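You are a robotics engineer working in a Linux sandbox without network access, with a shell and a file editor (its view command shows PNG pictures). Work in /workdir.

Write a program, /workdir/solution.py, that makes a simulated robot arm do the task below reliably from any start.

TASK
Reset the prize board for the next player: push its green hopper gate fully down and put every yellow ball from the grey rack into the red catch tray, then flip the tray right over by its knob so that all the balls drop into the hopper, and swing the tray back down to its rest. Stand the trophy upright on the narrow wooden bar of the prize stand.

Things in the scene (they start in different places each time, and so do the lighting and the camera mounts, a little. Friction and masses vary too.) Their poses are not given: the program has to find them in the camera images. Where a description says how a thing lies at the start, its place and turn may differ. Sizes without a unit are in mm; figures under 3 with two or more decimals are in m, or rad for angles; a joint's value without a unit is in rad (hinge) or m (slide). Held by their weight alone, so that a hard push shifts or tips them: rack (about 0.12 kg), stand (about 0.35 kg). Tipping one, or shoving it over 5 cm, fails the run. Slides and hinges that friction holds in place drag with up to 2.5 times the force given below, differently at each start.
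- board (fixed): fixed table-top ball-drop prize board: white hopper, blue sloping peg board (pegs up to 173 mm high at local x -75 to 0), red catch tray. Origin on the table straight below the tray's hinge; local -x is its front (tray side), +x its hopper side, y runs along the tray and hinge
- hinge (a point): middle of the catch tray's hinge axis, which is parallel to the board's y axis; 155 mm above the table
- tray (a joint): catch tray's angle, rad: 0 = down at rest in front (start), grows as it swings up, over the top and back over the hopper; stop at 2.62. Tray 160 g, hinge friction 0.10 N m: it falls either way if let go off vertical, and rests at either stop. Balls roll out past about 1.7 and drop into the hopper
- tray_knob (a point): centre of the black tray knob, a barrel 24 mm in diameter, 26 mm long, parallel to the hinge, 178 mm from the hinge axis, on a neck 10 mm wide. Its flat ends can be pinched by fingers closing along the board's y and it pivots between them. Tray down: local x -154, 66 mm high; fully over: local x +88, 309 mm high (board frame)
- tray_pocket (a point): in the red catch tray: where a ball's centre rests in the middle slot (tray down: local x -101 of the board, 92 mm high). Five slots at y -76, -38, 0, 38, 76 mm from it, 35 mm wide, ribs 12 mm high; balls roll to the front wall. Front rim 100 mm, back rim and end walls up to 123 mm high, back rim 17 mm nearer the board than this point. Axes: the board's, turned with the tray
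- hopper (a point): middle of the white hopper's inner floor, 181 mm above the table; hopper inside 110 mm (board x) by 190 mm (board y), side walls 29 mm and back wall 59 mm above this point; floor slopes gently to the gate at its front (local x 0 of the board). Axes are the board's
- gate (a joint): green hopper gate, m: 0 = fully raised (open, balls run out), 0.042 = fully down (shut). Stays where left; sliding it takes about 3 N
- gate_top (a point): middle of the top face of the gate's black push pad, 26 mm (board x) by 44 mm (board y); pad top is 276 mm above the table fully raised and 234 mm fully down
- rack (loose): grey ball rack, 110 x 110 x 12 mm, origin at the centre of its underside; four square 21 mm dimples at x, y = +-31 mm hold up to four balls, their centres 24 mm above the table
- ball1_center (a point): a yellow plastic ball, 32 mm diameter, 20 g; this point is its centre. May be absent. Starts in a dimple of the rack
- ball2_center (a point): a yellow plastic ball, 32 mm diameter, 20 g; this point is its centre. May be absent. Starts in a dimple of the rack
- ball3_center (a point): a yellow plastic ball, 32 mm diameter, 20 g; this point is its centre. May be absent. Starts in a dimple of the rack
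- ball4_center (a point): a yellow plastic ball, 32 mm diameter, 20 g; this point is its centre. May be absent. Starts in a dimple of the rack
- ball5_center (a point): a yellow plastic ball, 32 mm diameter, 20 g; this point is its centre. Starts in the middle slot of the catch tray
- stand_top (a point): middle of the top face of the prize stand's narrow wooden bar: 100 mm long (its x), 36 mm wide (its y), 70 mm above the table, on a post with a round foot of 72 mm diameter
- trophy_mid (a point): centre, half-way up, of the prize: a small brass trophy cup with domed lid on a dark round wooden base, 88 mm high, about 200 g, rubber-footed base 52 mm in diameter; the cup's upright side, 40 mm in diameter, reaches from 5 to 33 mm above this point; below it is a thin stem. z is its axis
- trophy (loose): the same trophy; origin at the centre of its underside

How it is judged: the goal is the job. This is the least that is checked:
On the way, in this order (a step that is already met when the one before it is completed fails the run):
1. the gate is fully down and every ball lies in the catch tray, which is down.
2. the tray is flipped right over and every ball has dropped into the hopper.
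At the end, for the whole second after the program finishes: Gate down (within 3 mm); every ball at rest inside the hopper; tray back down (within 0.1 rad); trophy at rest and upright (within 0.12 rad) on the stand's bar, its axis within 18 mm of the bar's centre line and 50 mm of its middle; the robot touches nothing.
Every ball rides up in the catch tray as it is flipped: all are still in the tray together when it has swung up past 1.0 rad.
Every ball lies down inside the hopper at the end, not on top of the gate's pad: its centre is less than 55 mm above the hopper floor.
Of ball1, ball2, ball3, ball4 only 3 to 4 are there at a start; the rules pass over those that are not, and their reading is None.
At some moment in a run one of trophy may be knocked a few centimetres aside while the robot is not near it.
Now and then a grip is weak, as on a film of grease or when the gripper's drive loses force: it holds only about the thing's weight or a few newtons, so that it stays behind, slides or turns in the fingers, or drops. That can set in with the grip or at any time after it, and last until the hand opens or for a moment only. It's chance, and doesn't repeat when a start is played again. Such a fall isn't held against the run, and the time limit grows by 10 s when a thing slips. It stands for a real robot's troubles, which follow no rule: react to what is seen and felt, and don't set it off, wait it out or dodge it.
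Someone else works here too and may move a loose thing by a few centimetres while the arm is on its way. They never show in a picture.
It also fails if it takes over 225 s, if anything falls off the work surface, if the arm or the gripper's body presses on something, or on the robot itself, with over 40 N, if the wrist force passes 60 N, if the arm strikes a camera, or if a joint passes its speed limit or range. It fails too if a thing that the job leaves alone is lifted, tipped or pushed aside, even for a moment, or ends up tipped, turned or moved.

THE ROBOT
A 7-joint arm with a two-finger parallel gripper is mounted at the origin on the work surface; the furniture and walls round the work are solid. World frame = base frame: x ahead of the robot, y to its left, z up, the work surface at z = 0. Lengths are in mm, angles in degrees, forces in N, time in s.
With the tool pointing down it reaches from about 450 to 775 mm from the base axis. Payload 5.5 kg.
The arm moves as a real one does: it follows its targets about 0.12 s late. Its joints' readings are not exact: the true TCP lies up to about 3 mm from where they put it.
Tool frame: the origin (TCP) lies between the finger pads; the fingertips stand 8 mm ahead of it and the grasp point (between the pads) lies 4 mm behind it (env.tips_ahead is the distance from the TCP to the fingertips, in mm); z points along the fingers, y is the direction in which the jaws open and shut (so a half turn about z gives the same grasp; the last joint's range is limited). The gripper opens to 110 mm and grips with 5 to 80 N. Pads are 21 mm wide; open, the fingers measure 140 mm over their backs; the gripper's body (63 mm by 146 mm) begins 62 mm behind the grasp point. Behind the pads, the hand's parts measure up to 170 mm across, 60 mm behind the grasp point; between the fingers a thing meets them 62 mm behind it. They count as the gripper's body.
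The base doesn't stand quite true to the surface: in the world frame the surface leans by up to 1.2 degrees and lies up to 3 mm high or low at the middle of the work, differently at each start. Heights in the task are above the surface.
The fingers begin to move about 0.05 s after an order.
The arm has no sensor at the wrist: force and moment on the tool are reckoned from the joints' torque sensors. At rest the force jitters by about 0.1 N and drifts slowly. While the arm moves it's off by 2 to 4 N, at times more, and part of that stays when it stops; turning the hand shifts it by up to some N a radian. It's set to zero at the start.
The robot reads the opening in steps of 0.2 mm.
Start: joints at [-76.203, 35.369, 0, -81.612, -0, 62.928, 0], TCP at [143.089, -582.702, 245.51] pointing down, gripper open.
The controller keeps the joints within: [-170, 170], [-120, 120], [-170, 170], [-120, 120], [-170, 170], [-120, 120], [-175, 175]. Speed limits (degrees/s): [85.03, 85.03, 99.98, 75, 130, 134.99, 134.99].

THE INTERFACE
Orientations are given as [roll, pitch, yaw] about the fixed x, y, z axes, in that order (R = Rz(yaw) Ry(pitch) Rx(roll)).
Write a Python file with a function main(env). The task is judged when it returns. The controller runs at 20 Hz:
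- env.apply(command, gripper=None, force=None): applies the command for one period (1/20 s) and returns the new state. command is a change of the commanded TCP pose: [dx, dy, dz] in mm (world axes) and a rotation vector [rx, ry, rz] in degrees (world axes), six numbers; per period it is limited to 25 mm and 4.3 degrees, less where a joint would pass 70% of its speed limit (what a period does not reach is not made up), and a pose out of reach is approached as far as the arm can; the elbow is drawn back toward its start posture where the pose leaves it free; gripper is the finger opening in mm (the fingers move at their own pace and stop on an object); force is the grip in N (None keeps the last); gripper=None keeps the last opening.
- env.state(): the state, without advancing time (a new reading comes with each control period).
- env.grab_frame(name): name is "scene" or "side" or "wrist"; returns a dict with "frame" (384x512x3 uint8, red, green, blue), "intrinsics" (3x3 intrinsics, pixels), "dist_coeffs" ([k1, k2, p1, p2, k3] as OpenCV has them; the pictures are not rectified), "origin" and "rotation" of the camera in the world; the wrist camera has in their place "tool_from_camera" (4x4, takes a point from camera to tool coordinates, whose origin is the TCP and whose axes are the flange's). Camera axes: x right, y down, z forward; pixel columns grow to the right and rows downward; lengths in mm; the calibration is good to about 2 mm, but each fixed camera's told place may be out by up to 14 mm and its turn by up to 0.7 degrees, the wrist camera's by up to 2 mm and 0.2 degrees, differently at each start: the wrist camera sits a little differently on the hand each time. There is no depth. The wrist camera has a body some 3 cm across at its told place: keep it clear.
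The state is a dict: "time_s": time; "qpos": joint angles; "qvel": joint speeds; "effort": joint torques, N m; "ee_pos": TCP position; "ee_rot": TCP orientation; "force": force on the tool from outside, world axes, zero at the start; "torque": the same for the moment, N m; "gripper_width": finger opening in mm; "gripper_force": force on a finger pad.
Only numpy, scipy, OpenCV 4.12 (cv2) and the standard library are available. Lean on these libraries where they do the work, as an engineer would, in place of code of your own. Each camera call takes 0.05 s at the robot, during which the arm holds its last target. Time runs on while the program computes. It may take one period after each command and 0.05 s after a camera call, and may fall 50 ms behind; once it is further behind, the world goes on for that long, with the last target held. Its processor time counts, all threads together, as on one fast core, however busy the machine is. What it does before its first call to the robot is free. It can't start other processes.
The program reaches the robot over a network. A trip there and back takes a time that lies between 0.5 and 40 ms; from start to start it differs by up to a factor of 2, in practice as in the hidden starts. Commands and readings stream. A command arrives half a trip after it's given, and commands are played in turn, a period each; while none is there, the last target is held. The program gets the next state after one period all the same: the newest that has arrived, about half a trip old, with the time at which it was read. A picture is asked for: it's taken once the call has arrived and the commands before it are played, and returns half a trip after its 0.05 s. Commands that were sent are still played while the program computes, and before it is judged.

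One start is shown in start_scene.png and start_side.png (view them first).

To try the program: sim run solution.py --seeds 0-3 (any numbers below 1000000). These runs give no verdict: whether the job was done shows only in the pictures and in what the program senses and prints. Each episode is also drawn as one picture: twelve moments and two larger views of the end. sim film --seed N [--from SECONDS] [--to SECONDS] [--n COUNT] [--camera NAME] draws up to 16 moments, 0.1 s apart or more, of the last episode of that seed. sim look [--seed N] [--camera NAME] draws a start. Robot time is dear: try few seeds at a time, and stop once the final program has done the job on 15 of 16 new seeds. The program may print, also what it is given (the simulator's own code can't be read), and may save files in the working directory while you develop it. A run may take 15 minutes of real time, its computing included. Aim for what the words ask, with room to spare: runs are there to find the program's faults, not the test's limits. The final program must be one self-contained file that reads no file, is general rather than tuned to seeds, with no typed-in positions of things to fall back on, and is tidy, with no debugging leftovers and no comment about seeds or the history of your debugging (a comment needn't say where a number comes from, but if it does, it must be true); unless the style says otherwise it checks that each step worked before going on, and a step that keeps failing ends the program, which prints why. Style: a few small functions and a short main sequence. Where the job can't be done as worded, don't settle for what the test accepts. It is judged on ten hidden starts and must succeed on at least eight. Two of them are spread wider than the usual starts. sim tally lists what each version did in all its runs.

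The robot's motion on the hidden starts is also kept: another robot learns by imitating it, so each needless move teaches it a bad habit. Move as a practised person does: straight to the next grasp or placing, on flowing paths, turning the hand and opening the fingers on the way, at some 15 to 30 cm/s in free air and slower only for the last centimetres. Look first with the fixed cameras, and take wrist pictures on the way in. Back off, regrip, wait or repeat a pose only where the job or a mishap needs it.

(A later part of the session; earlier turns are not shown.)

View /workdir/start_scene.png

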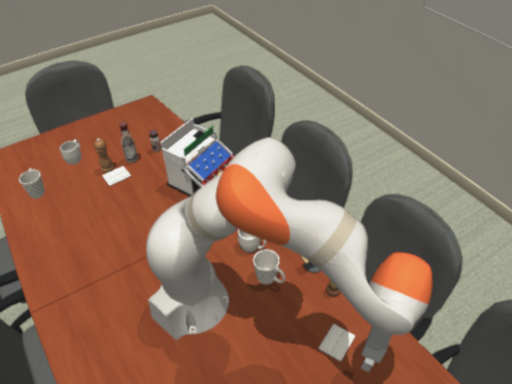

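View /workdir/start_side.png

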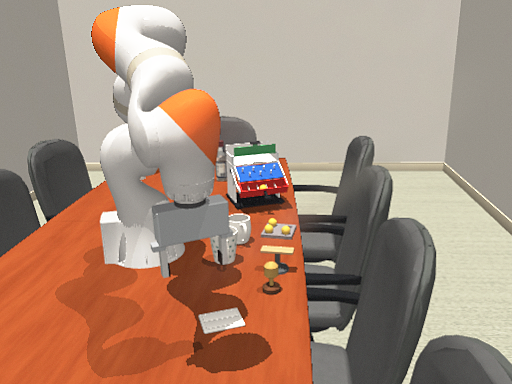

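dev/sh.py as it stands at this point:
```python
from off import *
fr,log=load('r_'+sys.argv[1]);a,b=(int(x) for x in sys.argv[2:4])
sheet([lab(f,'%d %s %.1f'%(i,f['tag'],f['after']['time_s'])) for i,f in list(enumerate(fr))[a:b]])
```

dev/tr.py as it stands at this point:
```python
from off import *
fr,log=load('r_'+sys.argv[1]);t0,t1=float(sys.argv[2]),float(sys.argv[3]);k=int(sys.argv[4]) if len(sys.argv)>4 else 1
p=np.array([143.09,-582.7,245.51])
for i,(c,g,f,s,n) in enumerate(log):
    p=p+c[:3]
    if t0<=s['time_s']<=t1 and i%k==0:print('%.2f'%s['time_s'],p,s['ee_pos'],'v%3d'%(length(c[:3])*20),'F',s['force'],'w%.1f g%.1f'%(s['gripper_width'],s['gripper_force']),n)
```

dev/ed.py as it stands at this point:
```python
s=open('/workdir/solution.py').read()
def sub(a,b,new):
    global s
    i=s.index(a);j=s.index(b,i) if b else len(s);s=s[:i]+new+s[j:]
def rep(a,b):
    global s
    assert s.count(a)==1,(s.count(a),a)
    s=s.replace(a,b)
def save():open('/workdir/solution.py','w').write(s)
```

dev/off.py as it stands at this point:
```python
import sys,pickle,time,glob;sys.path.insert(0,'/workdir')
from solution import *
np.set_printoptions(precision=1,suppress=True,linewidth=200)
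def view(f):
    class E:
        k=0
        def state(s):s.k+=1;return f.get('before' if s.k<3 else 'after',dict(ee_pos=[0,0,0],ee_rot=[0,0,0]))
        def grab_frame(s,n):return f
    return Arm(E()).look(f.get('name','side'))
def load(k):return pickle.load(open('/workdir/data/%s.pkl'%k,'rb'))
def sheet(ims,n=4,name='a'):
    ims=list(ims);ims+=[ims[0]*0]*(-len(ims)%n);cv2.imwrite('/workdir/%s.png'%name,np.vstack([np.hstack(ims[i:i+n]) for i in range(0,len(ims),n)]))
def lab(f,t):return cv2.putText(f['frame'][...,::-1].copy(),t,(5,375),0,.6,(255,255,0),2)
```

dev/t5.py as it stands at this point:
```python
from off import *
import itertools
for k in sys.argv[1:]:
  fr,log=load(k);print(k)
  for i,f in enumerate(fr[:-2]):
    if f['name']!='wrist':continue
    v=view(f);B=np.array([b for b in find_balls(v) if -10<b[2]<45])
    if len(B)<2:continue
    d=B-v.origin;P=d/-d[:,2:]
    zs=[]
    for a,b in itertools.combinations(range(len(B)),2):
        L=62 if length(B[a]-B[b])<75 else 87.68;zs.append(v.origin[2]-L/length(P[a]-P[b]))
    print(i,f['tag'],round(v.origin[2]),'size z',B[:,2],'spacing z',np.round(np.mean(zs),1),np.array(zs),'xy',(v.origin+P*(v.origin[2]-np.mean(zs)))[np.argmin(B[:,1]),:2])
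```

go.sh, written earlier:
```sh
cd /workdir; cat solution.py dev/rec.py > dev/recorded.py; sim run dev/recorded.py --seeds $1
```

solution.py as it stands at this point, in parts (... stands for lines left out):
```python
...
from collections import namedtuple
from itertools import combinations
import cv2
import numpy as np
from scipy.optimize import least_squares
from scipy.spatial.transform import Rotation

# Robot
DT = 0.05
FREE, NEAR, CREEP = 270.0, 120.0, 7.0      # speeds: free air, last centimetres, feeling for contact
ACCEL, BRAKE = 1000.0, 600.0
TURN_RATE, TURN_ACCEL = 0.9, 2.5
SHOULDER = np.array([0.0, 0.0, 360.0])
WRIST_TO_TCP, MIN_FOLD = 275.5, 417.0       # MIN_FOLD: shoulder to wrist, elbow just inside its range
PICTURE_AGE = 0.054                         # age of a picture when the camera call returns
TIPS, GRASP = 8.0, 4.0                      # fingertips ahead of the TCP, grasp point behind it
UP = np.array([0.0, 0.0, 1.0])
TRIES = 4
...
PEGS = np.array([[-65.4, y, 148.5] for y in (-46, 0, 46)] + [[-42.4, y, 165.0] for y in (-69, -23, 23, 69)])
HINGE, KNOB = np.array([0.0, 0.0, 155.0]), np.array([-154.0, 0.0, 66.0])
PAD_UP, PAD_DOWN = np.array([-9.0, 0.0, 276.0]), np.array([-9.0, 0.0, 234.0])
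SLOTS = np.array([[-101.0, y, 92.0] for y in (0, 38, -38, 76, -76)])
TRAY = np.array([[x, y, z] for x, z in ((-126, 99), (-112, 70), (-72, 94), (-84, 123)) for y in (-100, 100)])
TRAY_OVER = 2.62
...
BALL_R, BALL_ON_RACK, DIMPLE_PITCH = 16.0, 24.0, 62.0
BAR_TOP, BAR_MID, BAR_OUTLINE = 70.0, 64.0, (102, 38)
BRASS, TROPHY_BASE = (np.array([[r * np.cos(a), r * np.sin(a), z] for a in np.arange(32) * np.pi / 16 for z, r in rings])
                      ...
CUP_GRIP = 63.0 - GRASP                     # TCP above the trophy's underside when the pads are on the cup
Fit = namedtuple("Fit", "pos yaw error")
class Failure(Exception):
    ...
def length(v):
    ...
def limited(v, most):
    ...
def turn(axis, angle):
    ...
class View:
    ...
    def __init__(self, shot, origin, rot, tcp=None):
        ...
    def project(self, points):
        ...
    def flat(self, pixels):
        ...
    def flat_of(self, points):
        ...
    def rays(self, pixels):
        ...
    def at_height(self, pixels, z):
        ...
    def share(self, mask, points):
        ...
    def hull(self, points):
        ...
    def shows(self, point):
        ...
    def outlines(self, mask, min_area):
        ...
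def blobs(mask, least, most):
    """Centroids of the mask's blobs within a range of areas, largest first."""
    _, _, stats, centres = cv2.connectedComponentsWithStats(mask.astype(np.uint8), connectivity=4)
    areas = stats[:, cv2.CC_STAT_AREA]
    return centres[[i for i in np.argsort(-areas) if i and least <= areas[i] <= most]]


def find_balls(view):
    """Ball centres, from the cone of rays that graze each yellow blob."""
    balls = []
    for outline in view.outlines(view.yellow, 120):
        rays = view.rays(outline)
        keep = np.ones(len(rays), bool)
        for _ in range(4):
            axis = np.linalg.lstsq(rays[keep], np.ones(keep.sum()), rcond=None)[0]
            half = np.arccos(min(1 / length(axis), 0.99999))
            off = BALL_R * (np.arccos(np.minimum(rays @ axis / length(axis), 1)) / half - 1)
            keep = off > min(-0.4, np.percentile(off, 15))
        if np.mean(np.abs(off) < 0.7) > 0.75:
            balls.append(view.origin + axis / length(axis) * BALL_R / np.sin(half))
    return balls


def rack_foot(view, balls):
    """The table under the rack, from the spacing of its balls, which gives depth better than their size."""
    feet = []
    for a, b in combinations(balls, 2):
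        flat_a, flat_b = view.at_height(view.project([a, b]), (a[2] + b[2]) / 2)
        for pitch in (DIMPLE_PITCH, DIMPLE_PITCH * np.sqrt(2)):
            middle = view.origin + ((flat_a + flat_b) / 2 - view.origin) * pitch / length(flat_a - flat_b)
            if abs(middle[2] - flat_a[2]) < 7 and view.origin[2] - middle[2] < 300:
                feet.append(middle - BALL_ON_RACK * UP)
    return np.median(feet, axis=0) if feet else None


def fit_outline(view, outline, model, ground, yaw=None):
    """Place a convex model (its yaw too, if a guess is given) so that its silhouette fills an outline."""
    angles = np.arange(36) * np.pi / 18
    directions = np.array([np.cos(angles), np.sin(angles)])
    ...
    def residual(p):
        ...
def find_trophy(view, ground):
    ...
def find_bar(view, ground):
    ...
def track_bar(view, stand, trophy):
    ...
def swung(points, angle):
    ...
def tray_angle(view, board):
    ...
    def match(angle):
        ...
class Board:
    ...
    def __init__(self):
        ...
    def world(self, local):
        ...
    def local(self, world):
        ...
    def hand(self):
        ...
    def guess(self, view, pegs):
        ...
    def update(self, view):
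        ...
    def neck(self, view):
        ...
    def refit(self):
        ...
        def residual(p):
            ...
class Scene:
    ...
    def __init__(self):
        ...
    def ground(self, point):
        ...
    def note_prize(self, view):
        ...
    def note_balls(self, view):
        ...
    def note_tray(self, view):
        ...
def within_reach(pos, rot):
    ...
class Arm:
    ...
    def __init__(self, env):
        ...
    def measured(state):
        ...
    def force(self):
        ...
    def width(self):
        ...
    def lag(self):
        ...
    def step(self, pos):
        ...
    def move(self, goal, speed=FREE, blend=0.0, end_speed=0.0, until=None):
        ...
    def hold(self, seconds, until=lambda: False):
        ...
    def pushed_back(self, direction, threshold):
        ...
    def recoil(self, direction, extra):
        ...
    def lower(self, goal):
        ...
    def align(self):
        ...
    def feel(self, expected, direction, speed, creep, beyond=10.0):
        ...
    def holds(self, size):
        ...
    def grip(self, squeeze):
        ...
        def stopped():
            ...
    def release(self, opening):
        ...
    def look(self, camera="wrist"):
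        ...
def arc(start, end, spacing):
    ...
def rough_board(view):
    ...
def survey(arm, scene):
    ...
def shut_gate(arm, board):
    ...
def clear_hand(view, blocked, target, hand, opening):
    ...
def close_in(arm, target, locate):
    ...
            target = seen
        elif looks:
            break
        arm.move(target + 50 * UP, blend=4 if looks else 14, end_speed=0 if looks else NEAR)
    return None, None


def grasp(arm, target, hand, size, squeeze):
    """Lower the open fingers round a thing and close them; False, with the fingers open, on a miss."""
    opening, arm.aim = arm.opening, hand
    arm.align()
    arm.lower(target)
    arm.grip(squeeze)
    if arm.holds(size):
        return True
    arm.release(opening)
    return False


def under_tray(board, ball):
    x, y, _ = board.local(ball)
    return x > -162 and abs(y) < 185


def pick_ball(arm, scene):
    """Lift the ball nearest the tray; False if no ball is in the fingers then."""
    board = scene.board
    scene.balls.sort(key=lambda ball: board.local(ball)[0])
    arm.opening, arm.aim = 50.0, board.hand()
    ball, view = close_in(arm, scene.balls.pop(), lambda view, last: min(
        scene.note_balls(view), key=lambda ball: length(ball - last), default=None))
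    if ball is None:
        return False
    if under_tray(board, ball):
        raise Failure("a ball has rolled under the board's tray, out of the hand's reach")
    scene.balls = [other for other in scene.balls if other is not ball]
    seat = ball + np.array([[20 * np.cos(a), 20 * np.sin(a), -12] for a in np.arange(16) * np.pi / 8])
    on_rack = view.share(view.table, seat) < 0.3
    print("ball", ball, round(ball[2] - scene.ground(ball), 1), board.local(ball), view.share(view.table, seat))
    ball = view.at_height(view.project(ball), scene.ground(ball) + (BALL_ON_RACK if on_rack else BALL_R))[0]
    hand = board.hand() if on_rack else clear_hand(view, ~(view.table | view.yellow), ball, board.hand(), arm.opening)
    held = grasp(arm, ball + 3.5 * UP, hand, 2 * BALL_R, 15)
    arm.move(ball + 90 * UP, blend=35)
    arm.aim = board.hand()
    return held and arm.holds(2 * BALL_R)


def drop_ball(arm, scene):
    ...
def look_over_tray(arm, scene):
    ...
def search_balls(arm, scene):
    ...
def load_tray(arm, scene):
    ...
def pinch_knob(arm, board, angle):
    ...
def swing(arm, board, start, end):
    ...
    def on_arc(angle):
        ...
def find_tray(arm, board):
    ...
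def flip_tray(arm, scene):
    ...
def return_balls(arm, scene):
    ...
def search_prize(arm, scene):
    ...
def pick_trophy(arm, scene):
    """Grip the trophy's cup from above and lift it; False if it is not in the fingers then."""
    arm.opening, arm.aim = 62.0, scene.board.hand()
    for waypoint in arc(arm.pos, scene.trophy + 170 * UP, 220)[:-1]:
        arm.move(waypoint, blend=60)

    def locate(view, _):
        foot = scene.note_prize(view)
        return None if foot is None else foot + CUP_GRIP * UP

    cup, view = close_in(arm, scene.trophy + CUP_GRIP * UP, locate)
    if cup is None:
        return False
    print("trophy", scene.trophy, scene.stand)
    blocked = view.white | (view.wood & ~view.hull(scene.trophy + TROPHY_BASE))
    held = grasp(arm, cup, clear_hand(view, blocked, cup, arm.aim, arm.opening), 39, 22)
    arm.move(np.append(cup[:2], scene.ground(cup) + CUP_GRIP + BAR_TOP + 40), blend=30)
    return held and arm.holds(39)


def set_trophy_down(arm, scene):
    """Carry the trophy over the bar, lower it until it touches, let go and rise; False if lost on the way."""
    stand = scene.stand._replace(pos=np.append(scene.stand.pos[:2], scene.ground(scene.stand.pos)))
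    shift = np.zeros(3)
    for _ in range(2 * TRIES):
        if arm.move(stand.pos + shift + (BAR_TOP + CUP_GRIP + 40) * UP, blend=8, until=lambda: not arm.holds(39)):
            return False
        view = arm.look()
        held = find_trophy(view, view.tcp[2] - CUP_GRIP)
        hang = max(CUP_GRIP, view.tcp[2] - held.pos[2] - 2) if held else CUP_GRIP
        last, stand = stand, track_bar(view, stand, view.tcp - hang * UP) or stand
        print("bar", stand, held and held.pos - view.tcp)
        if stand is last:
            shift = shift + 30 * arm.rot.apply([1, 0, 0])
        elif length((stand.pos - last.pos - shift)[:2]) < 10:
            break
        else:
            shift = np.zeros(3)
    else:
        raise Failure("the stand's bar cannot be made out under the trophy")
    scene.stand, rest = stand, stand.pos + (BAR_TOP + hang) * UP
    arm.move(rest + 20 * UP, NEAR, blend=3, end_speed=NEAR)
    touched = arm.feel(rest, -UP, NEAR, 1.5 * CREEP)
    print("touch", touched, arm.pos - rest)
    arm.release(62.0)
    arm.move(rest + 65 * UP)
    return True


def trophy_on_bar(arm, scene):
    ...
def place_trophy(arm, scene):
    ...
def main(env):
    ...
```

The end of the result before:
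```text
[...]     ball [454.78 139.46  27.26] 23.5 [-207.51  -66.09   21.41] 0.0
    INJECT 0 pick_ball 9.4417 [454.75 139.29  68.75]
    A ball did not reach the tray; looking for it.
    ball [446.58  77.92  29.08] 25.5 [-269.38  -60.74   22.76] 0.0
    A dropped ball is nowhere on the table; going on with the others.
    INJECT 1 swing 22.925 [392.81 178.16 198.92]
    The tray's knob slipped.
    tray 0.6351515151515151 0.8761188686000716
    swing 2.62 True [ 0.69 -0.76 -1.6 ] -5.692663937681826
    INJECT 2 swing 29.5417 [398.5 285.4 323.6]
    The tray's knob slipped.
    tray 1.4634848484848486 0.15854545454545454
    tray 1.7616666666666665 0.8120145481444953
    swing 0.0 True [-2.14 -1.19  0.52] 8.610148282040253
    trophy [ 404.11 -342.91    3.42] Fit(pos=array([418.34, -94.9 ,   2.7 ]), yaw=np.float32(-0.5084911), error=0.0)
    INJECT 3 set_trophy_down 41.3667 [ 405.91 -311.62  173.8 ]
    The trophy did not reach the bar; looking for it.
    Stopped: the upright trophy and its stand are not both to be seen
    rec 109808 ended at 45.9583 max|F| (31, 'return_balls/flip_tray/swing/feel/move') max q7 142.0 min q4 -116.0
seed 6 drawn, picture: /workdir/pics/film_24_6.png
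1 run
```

```bash
cd /workdir/dev; python3 sh.py 109808 4 32; python3 tr.py 109808 22.5 25.5 3
```

View /workdir/a.png

```text
22.57 [391.8 175.7 124.8] [392.2 181.6 101.6] v213 F [ 8.9 -4.5 -8. ] w25.9 g14.0 return_balls/flip_tray/swing
22.73 [392.1 172.9 156.7] [392.5 175.  130.7] v213 F [ 8.2 -6.1 -6.7] w25.9 g14.0 return_balls/flip_tray/swing
22.88 [392.6 175.9 188.5] [392.8 173.3 162.4] v213 F [ 7.3 -6.7 -3.7] w25.9 g14.0 return_balls/flip_tray/swing
23.02 [393.4 184.5 219.3] [393.2 177.5 194. ] v213 F [ 0.4 -2.6 -0.2] w27.3 g0.0 return_balls/flip_tray/swing
23.18 [394.2 198.5 248. ] [393.8 187.2 224.3] v213 F [ 0.5 -1.9  0.4] w28.8 g0.0 return_balls/flip_tray/swing
23.32 [395.3 217.4 273.8] [394.7 202.1 252.5] v213 F [ 0.1 -1.9 -0.4] w28.8 g0.0 return_balls/flip_tray/swing
23.48 [396.6 240.7 295.7] [395.8 221.7 277.6] v213 F [-0.6 -1.7 -0.7] w10.4 g0.0 return_balls/flip_tray/swing
23.62 [396.6 240.7 295.7] [396.7 238.6 293.7] v  0 F [ 0.3 -0.1  3.1] w22.5 g0.0 return_balls/flip_tray/find_tray/release/hold
23.77 [396.3 237.6 310.4] [396.4 240.  298. ] v149 F [ 0.2 -0.5 -1.9] w82.3 g0.0 return_balls/flip_tray/find_tray/move
23.93 [395.8 231.4 340.4] [396.2 236.2 316.9] v191 F [ 0.2 -1.4 -2.1] w99.2 g0.0 return_balls/flip_tray/find_tray/move
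24.07 [395.5 227.4 359.7] [395.9 230.8 343.9] v101 F [ 0.7 -1.4  0.7] w99.9 g0.0 return_balls/flip_tray/find_tray/move
24.23 [395.4 226.2 365.8] [395.6 227.4 360.6] v 11 F [-0.7 -1.   0.7] w99.9 g0.0 return_balls/flip_tray/find_tray/move
24.44 [394.9 220.  353.7] [395.4 225.1 363.7] v140 F [ 0.5 -1.1  1. ] w80.1 g0.0 return_balls/flip_tray/pinch_knob/move
24.59 [393.8 205.7 321.7] [394.9 217.4 347.5] v269 F [ 0.9 -0.   1.8] w51.5 g0.0 return_balls/flip_tray/pinch_knob/move
24.74 [392.7 190.2 286.8] [393.9 202.8 314.7] v232 F [-0.8  1.1  0.3] w50.1 g0.0 return_balls/flip_tray/pinch_knob/move
24.89 [391.9 179.7 263.2] [392.7 188.4 282.5] v142 F [ 0.7 -1.  -0.8] w50.1 g0.0 return_balls/flip_tray/pinch_knob/move
25.04 [391.5 175.3 231.5] [392.1 178.9 257.4] v230 F [-0.1 -0.5  3. ] w50.1 g0.0 return_balls/flip_tray/pinch_knob/move
25.19 [391.5 174.3 207.3] [391.7 175.2 226.8] v119 F [ 0.8 -0.7  0.9] w50.1 g0.0 return_balls/flip_tray/pinch_knob/grasp/lower/move
25.34 [391.5 174.3 189.3] [391.5 174.4 204.4] v119 F [ 1.2 -0.9  0.2] w50.1 g0.0 return_balls/flip_tray/pinch_knob/grasp/lower/move
25.49 [391.5 174.2 177.7] [391.5 174.3 187. ] v 47 F [ 0.2 -1.2 -0.5] w50.1 g0.0 return_balls/flip_tray/pinch_knob/grasp/lower/move
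```

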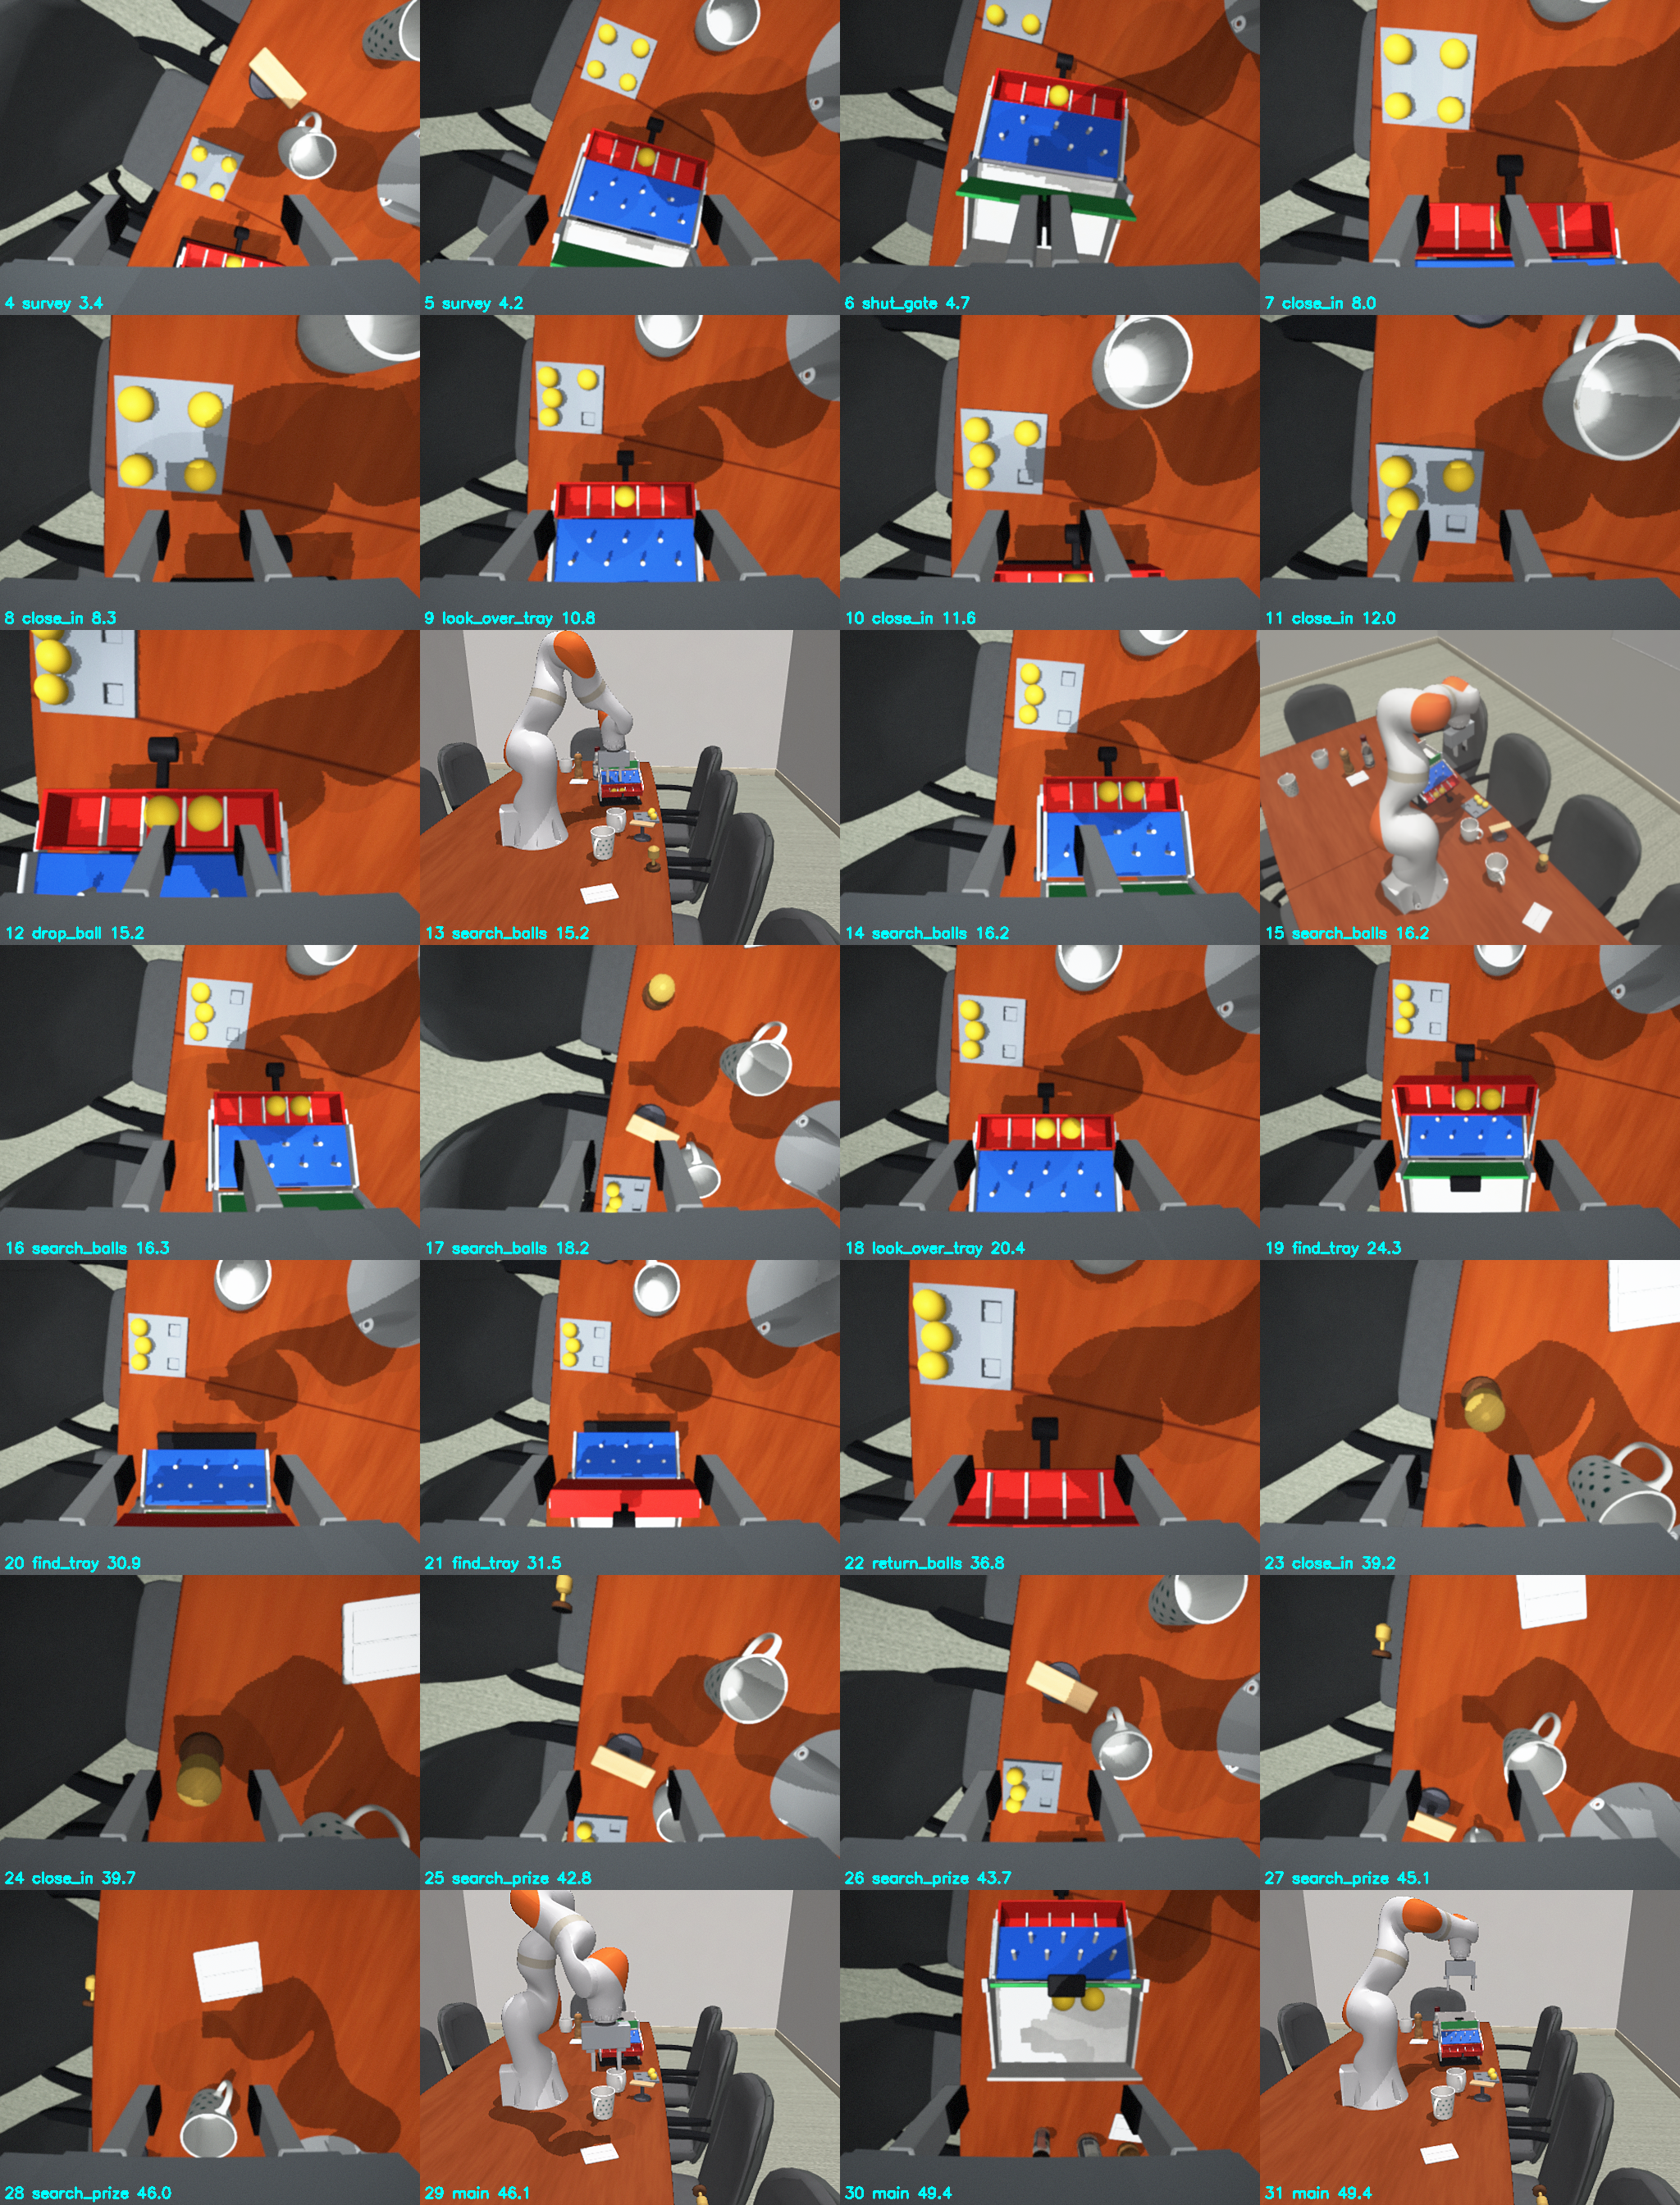

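```bash
cd /workdir/dev; python3 - <<'E'
from ed import *
sub("def find_balls","def rack_foot",'''def find_balls(view):
    """Ball centres, from cones of rays that graze the yellow blobs; balls may touch or be partly hidden."""
    focal, balls = view.lens[0][0, 0], []

    def grazing(rays, axes):
        """Which rays lie within a pixel of each cone (given as axis / cosine of its half angle)."""
        size = length(axes)
        return focal * np.abs(np.arccos(np.clip(rays @ axes.T / size, -1, 1)) - np.arccos(np.minimum(1 / size, 1))) < 1

    for outline in view.outlines(view.yellow, 120):
        rays = view.rays(outline)
        while len(rays) > 35:
            triples = (np.arange(0, len(rays), 4)[:, None] + [0, 14, 28]) % len(rays)
            near = grazing(rays, np.linalg.pinv(rays[triples]).sum(axis=2))
            near = near[:, near.sum(axis=0).argmax()]
            for _ in range(3):
                axis = np.linalg.lstsq(rays[near], np.ones(near.sum()), rcond=None)[0]
                near = grazing(rays, axis)
            half = np.arccos(min(1 / length(axis), 1))
            if near.sum() < max(0.55 * 2 * np.pi * focal * half, 25):
                break
            balls.append(view.origin + axis / length(axis) * BALL_R / np.sin(half))
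            rays = rays[~near]
    return balls


''')
sub("    hand = board.hand() if on_rack","    held = grasp(arm, ball",'''    blocked = view.yellow if on_rack else ~view.table
    hand = clear_hand(view, blocked, ball, board.hand(), arm.opening)
''')
sub("def grasp(","def under_tray",'''def grasp(arm, target, hand, size, squeeze):
    """Lower the open fingers round a thing and close them; False, with the fingers open, on a miss."""
    opening, arm.aim = arm.opening, hand
    arm.align()
    arm.lower(target)
    for _ in range(2):
        arm.grip(squeeze)
        found = arm.holds(size)
        if found and arm.state["gripper_force"] > squeeze / 2:
            return True
        arm.release(opening)
        if not found:
            break
    return False


''')
rep('''    arm.move(np.append(cup[:2], scene.ground(cup) + CUP_GRIP + BAR_TOP + 40), blend=30)
    return held and arm.holds(39)
''','''    arm.move(cup + 45 * UP, CARRY, blend=20)
    return held and arm.holds(39)
''')
rep('''    shift = np.zeros(3)
    for _ in range(2 * TRIES):
        if arm.move(stand.pos + shift + (BAR_TOP + CUP_GRIP + 40) * UP, blend=8, until=lambda: not arm.holds(39)):
''','''    hover, shift = (BAR_TOP + CUP_GRIP + 32) * UP, np.zeros(3)

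    def lost():
        return not arm.holds(39)

    if arm.move(stand.pos + hover + limited((arm.pos - stand.pos) * [1, 1, 0], 120), CARRY, 20, CARRY, lost):
        return False
    for _ in range(2 * TRIES):
        if arm.move(stand.pos + shift + hover, CARRY, blend=8, until=lost):
''')
rep("FREE, NEAR, CREEP = 270.0, 120.0, 7.0       # speeds: free air, last centimetres, feeling for contact","FREE, CARRY, NEAR, CREEP = 270.0, 190.0, 120.0, 7.0     # speeds: free air, trophy, last centimetres, feeling")
save()
E
cat > t8.py <<'E'
from off import *
ims=[]
for k in sys.argv[1:]:
  fr,log=load('r_'+k);o=[];T=0
  for f in fr:
    if f['name']!='wrist':continue
    v=view(f);t=time.time();B=find_balls(v);T=max(T,time.time()-t);o.append('%d'%sum(-12<b[2]<48 for b in B))
    if k=='109808' and len(o) in(9,10,11):print(np.array(B))
  print(k,''.join(o),round(T,3))
E
python3 t8.py 109808 100685 129555 86736 123229 114978 125064; python3 t5.py r_114978 r_125064 r_123229| grep close_in; sh go.sh 7-12
```

```text
[[395.3 247.5 101.4]
 [446.4  77.7  27.6]]
[[446.6  77.4  27.8]]
[[446.6  77.9  29.1]]
109808 003442441110000000000000000 0.01
100685 0044441444133302220111100000000 0.009
129555 02331330220110000000 0.008
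86736 014424413302201100000000 0.01
123229 0000330331220110000000 0.007
114978 00331331220110000000 0.009
125064 00342441330220110000000 0.012
6 close_in 285 size z [22.  24.  23.8] spacing z 23.5 [23.3 23.6 23.6] xy [437.3  44.1]
7 close_in 234 size z [22.8 24.1 23. ] spacing z 24.0 [23.8 24.2 24. ] xy [437.4  44.2]
9 close_in 264 size z [23.3 23.2] spacing z 24.5 [24.5] xy [437.9  44. ]
10 close_in 231 size z [23.8 24.2] spacing z 25.2 [25.2] xy [437.2  45.3]
6 close_in 293 size z [21.8 22.5 21.  22.9] spacing z 19.7 [20.3 19.3 19.3 20.  19.6 19.4] xy [473.7  -7.2]
7 close_in 230 size z [21.4 21.3 20.6 21.8] spacing z 20.3 [21.3 20.1 19.9 20.6 20.5 19.1] xy [473.7  -7.2]
9 close_in 272 size z [21.5 21.1 21.9] spacing z 20.0 [20.5 19.9 19.7] xy [474.   -6.8]
10 close_in 231 size z [21.  21.6 19.8] spacing z 19.9 [20.  20.2 19.3] xy [474.1  -6.5]
12 close_in 264 size z [22.5 22. ] spacing z 20.2 [20.2] xy [474.2  -5. ]
13 close_in 229 size z [21.1 22. ] spacing z 21.5 [21.5] xy [474.1  -6.1]
8 close_in 285 size z [23.4 25.7 22.5] spacing z 23.9 [24.2 23.5 24. ] xy [418.   89.2]
9 close_in 235 size z [21.6 23.1 21.9] spacing z 22.4 [22.7 22.  22.4] xy [418.3  88.1]
11 close_in 263 size z [22.8 21.6] spacing z 23.4 [23.4] xy [418.8  87.3]
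12 close_in 229 size z [21.7 20.8] spacing z 22.3 [22.3] xy [418.8  87.9]
seed 7: ran (41.65 s, 0.07 s of it while the program computed)
  peaks (forces smoothed over 0.04 s; joint_speed as a share of its limit): {'wrist_N': 26.18, 'joint_speed': 0.56}; upsets: ['trophy knocked at 11.0 s']
  printed:
    Fit(pos=array([ 381.48, -286.05,    2.86]), yaw=np.float32(0.012603809), error=0.0) [ 457.21 -103.21    3.42] 4 [469.36 398.06  10.09] [-0.29 -0.55 85.1 ]
    gate True [ 0.    0.   -0.93]
    ball [478.55 134.04  28.46] 25.8 [-261.81  -32.01   21.41] 0.0
    ball [418.6  119.23  28.89] 25.5 [-281.82   26.4    22.45] 0.0
    ball [494.57  74.97  29.18] 26.5 [-319.23  -53.18   22.48] 0.0
    ball [434.58  59.01  28.14] 25.5 [-340.41    5.18   22.06] 0.0
    swing 2.62 True [-0.04  0.16  0.  ] 2.5987526001117254
    swing 0.0 True [ 2.25 -0.42 -0.85] -0.6411660954621689
    trophy [392.78 -83.73  -0.75] Fit(pos=array([ 381.48, -286.05,    2.86]), yaw=np.float32(0.012603809), error=0.0)
    bar Fit(pos=array([ 380.48, -286.05,   -1.13]), yaw=np.float64(0.012603809125721455), error=np.float64(-2520.583984375)) [ -0.14   0.5  -60.  ]
    touch True [-0.   0.  -2.3]
    final 2.140474869104848 -0.7474900158430916 67.12589272156818 0.4385934433974068
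    Done.
    rec 94305 ended at 40.2083 max|F| (31, 'return_balls/flip_tray/swing/feel/recoil') max q7 141.0 min q4 -119.0
seed 8: ran (37.55 s)
  peaks (forces smoothed over 0.04 s; joint_speed as a share of its limit): {'wrist_N': 25.13, 'joint_speed': 0.51}; upsets: ['trophy knocked at 21.9 s', 'trophy was moved 16 mm at 31.5 s']
  printed:
    Fit(pos=array([ 376.42, -271.59,   -7.42]), yaw=np.float32(0.15985899), error=0.0) [ 388.33 -418.26   -7.42] 3 [445.78 378.09   3.12] [ 0.01  0.07 94.24]
    gate True [ 0.    0.   -1.36]
    ball [472.66 129.18  22.58] 23.2 [-251.14   -9.49   21.54] 0.0
    ball [494.93  70.18  20.63] 21.9 [-311.66  -27.25   19.55] 0.0
    ball [436.03  48.23  21.06] 22.5 [-329.09   33.15   19.66] 0.0
    swing 2.62 True [-0.   1.4  0. ] 2.6756851697817727
    swing 0.0 True [ 2.12  0.1  -0.93] -0.7698347196651169
    trophy [ 427.25 -359.44    0.04] Fit(pos=array([ 376.42, -271.59,   -7.42]), yaw=np.float32(0.15985899), error=0.0)
    bar Fit(pos=array([ 378.42, -272.59,   -0.08]), yaw=np.float64(0.15985898673534393), error=np.float64(-905.0668655098442)) [  0.1   -1.38 -58.67]
    touch True [ 0.   -0.    0.37]
    final -0.5235767896336387 0.4823516938549458 70.11019078924804 0.15255214295187655
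    Done.
    rec 131467 ended at 36.1917 max|F| (31, 'place_trophy/set_trophy_down/feel/recoil') max q7 134.0 min q4 -116.0
seed 9: ran (40.79 s, 0.14 s of it while the program computed)
  peaks (forces smoothed over 0.04 s; joint_speed as a share of its limit): {'wrist_N': 29.56, 'joint_speed': 0.52}; upsets: ['trophy was moved 22 mm at 34.8 s']
  printed:
    Fit(pos=array([ 353.67, -275.41,   -0.8 ]), yaw=np.float32(-0.5798813), error=0.0) [ 332.1  -398.33   -0.8 ] 4 [474.83 284.25   1.36] [ 0.11  0.05 94.07]
    gate True [-0.    0.   -1.06]
    ball [478.77  47.4   19.55] 21.7 [-237.32   12.48   20.01] 0.0
    ball [417.15  31.07  19.99] 21.5 [-249.09   75.14   20.09] 0.0
    ball [492.77 -11.47  21.73] 22.8 [-297.08    2.86   21.91] 0.0
    ball [432.05 -29.3   20.18] 21.2 [-310.38   64.71   19.99] 0.0
    swing 2.62 True [-0.01 -1.44  0.01] 4.443696356381867
    swing 0.0 True [ 3.21 -1.73 -1.3 ] -0.4846364259152943
    trophy [ 311.97 -411.53    1.82] Fit(pos=array([ 354.55, -276.46,    0.72]), yaw=np.float32(-0.5834436), error=0.0)
    bar Fit(pos=array([ 356.55, -274.46,    0.95]), yaw=np.float64(-0.5834435820579529), error=np.float64(-748.4416564926951)) [ -1.72   0.92 -56.37]
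    touch True [ 0.    0.   -0.79]
    final -0.29792938915717065 1.748368683268249 71.14493353962519 0.24471432621283293
    Done.
    rec 126690 ended at 39.35 max|F| (32, 'return_balls/flip_tray/swing/feel/recoil') max q7 126.0 min q4 -118.0
seed 10: ran (44.19 s)
  peaks (forces smoothed over 0.04 s; joint_speed as a share of its limit): {'wrist_N': 33.76, 'joint_speed': 0.54}
  printed:
    Fit(pos=array([ 381.38, -249.41,   -3.28]), yaw=np.float32(-0.23523106), error=0.0) [ 324.14 -382.35   -3.28] 4 [461.57 359.04   3.09] [-0.11 -0.1  83.35]
    gate True [0.   0.   2.12]
    ball [479.95  -3.04  25.03] 25.3 [-357.73  -60.04   20.49] 0.0
    ball [419.54 -16.12  23.33] 24.2 [-377.71   -1.54   19.18] 0.0
    ball [492.79 -63.91  23.98] 24.9 [-416.71  -79.83   19.41] 0.0
    ball [432.15 -76.19  24.47] 25.5 [-435.92  -21.02   20.3 ] 0.0
    swing 2.62 True [ 0.35 -1.38 -0.18] 4.639405459338876
    swing 0.0 True [ 4.11  0.45 -1.19] -0.3440418061735646
    trophy [ 324.63 -385.07   -3.12] Fit(pos=array([ 380.4 , -250.61,   -2.53]), yaw=np.float32(-0.24692994), error=0.0)
    bar Fit(pos=array([ 383.4 , -249.61,   -2.1 ]), yaw=np.float64(-0.24692994356155396), error=np.float64(-788.9302054218507)) [  0.53   0.44 -58.11]
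    touch True [ 0.    0.   -0.72]
    final 0.29798630279088995 0.7189513531842372 71.02004542464087 0.36892604621610375
    Done.
    rec 123336 ended at 42.825 max|F| (40, 'place_trophy/set_trophy_down/feel/recoil') max q7 141.0 min q4 -119.0
seed 11: ran (38.77 s)
  peaks (forces smoothed over 0.04 s; joint_speed as a share of its limit): {'wrist_N': 29.73, 'joint_speed': 0.47}; upsets: ['trophy knocked at 24.2 s']
  printed:
    Fit(pos=array([ 387.51, -302.42,    0.23]), yaw=np.float32(0.5127322), error=0.0) [ 348.58 -408.51    0.23] 3 [424.36 402.07  -3.98] [-0.36  0.54 81.47]
    gate True [ 0.   -0.    4.18]
    ball [426.98  81.11  23.35] 26.1 [-317.87  -51.81   20.44] 0.0
    ball [490.12  20.63  21.97] 24.8 [-368.21 -123.26   17.85] 0.0
    ball [426.9   20.04  24.89] 27.6 [-378.28  -60.86   20.8 ] 0.0
    swing 2.62 True [-0.24 -0.34 -0.17] 2.390760090208063
    swing 0.0 True [ 2.41 -2.32 -0.68] -2.778353644851126
    trophy [ 329.98 -368.64   -1.14] Fit(pos=array([ 388.97, -304.79,   -0.13]), yaw=np.float32(0.5085985), error=0.0)
    bar Fit(pos=array([ 389.97, -301.79,   -1.39]), yaw=np.float64(0.5085985064506531), error=np.float64(-538.9225149921632)) [ -1.26   0.07 -58.72]
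    touch True [0.   0.   0.36]
    final 0.9885931503502606 0.17981788657984454 70.99844385748695 0.21304506088007455
    Done.
    rec 103369 ended at 37.3917 max|F| (31, 'return_balls/flip_tray/pinch_knob/grasp/grip/hold') max q7 148.0 min q4 -119.0
seed 12: ran (37.68 s, 0.07 s of it while the program computed)
  peaks (forces smoothed over 0.04 s; joint_speed as a share of its limit): {'wrist_N': 38.64, 'joint_speed': 0.44}; upsets: ['trophy knocked at 9.0 s']
  printed:
    Fit(pos=array([ 358.58, -250.81,    7.28]), yaw=np.float32(-0.1448063), error=0.0) [ 415.86 -172.19    7.28] 3 [451.69 353.76   4.72] [-0.36  0.43 84.53]
    gate True [ 0.   -0.   -1.53]
    ball [465.75  73.78  27.2 ] 24.0 [-277.71  -41.63   21.63] 0.0
    ball [478.46  14.12  29.73] 25.3 [-335.86  -60.13   22.99] 0.0
    ball [417.91  -0.08  27.39] 22.8 [-355.88   -1.24   21.  ] 0.0
    swing 2.62 True [0.07 1.5  0.86] 5.509660366728089
    swing 0.0 True [ 4.87  1.18 -1.3 ] 0.09007995054328953
    trophy [ 440.12 -133.52    4.92] Fit(pos=array([ 357.56, -248.95,    5.16]), yaw=np.float32(-0.13662365), error=0.0)
    bar Fit(pos=array([ 360.56, -247.95,    5.13]), yaw=np.float64(-0.13662365078926086), error=np.float64(-2650.662261085913)) [ -0.64   0.13 -59.74]
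    touch True [0.   0.   0.04]
    final -0.37570142993651157 0.6232100574483945 69.66487791999022 0.3855350997260843
    Done.
    rec 111569 ended at 36.2333 max|F| (44, 'place_trophy/set_trophy_down/feel/recoil') max q7 142.0 min q4 -119.0
seed 7 drawn, picture: /workdir/pics/film_30_7.png
seed 8 drawn, picture: /workdir/pics/film_30_8.png
seed 9 drawn, picture: /workdir/pics/film_30_9.png
seed 10 drawn, picture: /workdir/pics/film_30_10.png
seed 11 drawn, picture: /workdir/pics/film_30_11.png
seed 12 drawn, picture: /workdir/pics/film_30_12.png
6 run
Traceback (most recent call last):
  File "<stdin>", line 67, in <module>
  File "/workdir/dev/ed.py", line 7, in rep
    assert s.count(a)==1,(s.count(a),a)
           ^^^^^^^^^^^^^
AssertionError: (0, 'FREE, NEAR, CREEP = 270.0, 120.0, 7.0       # speeds: free air, last centimetres, feeling for contact')
```

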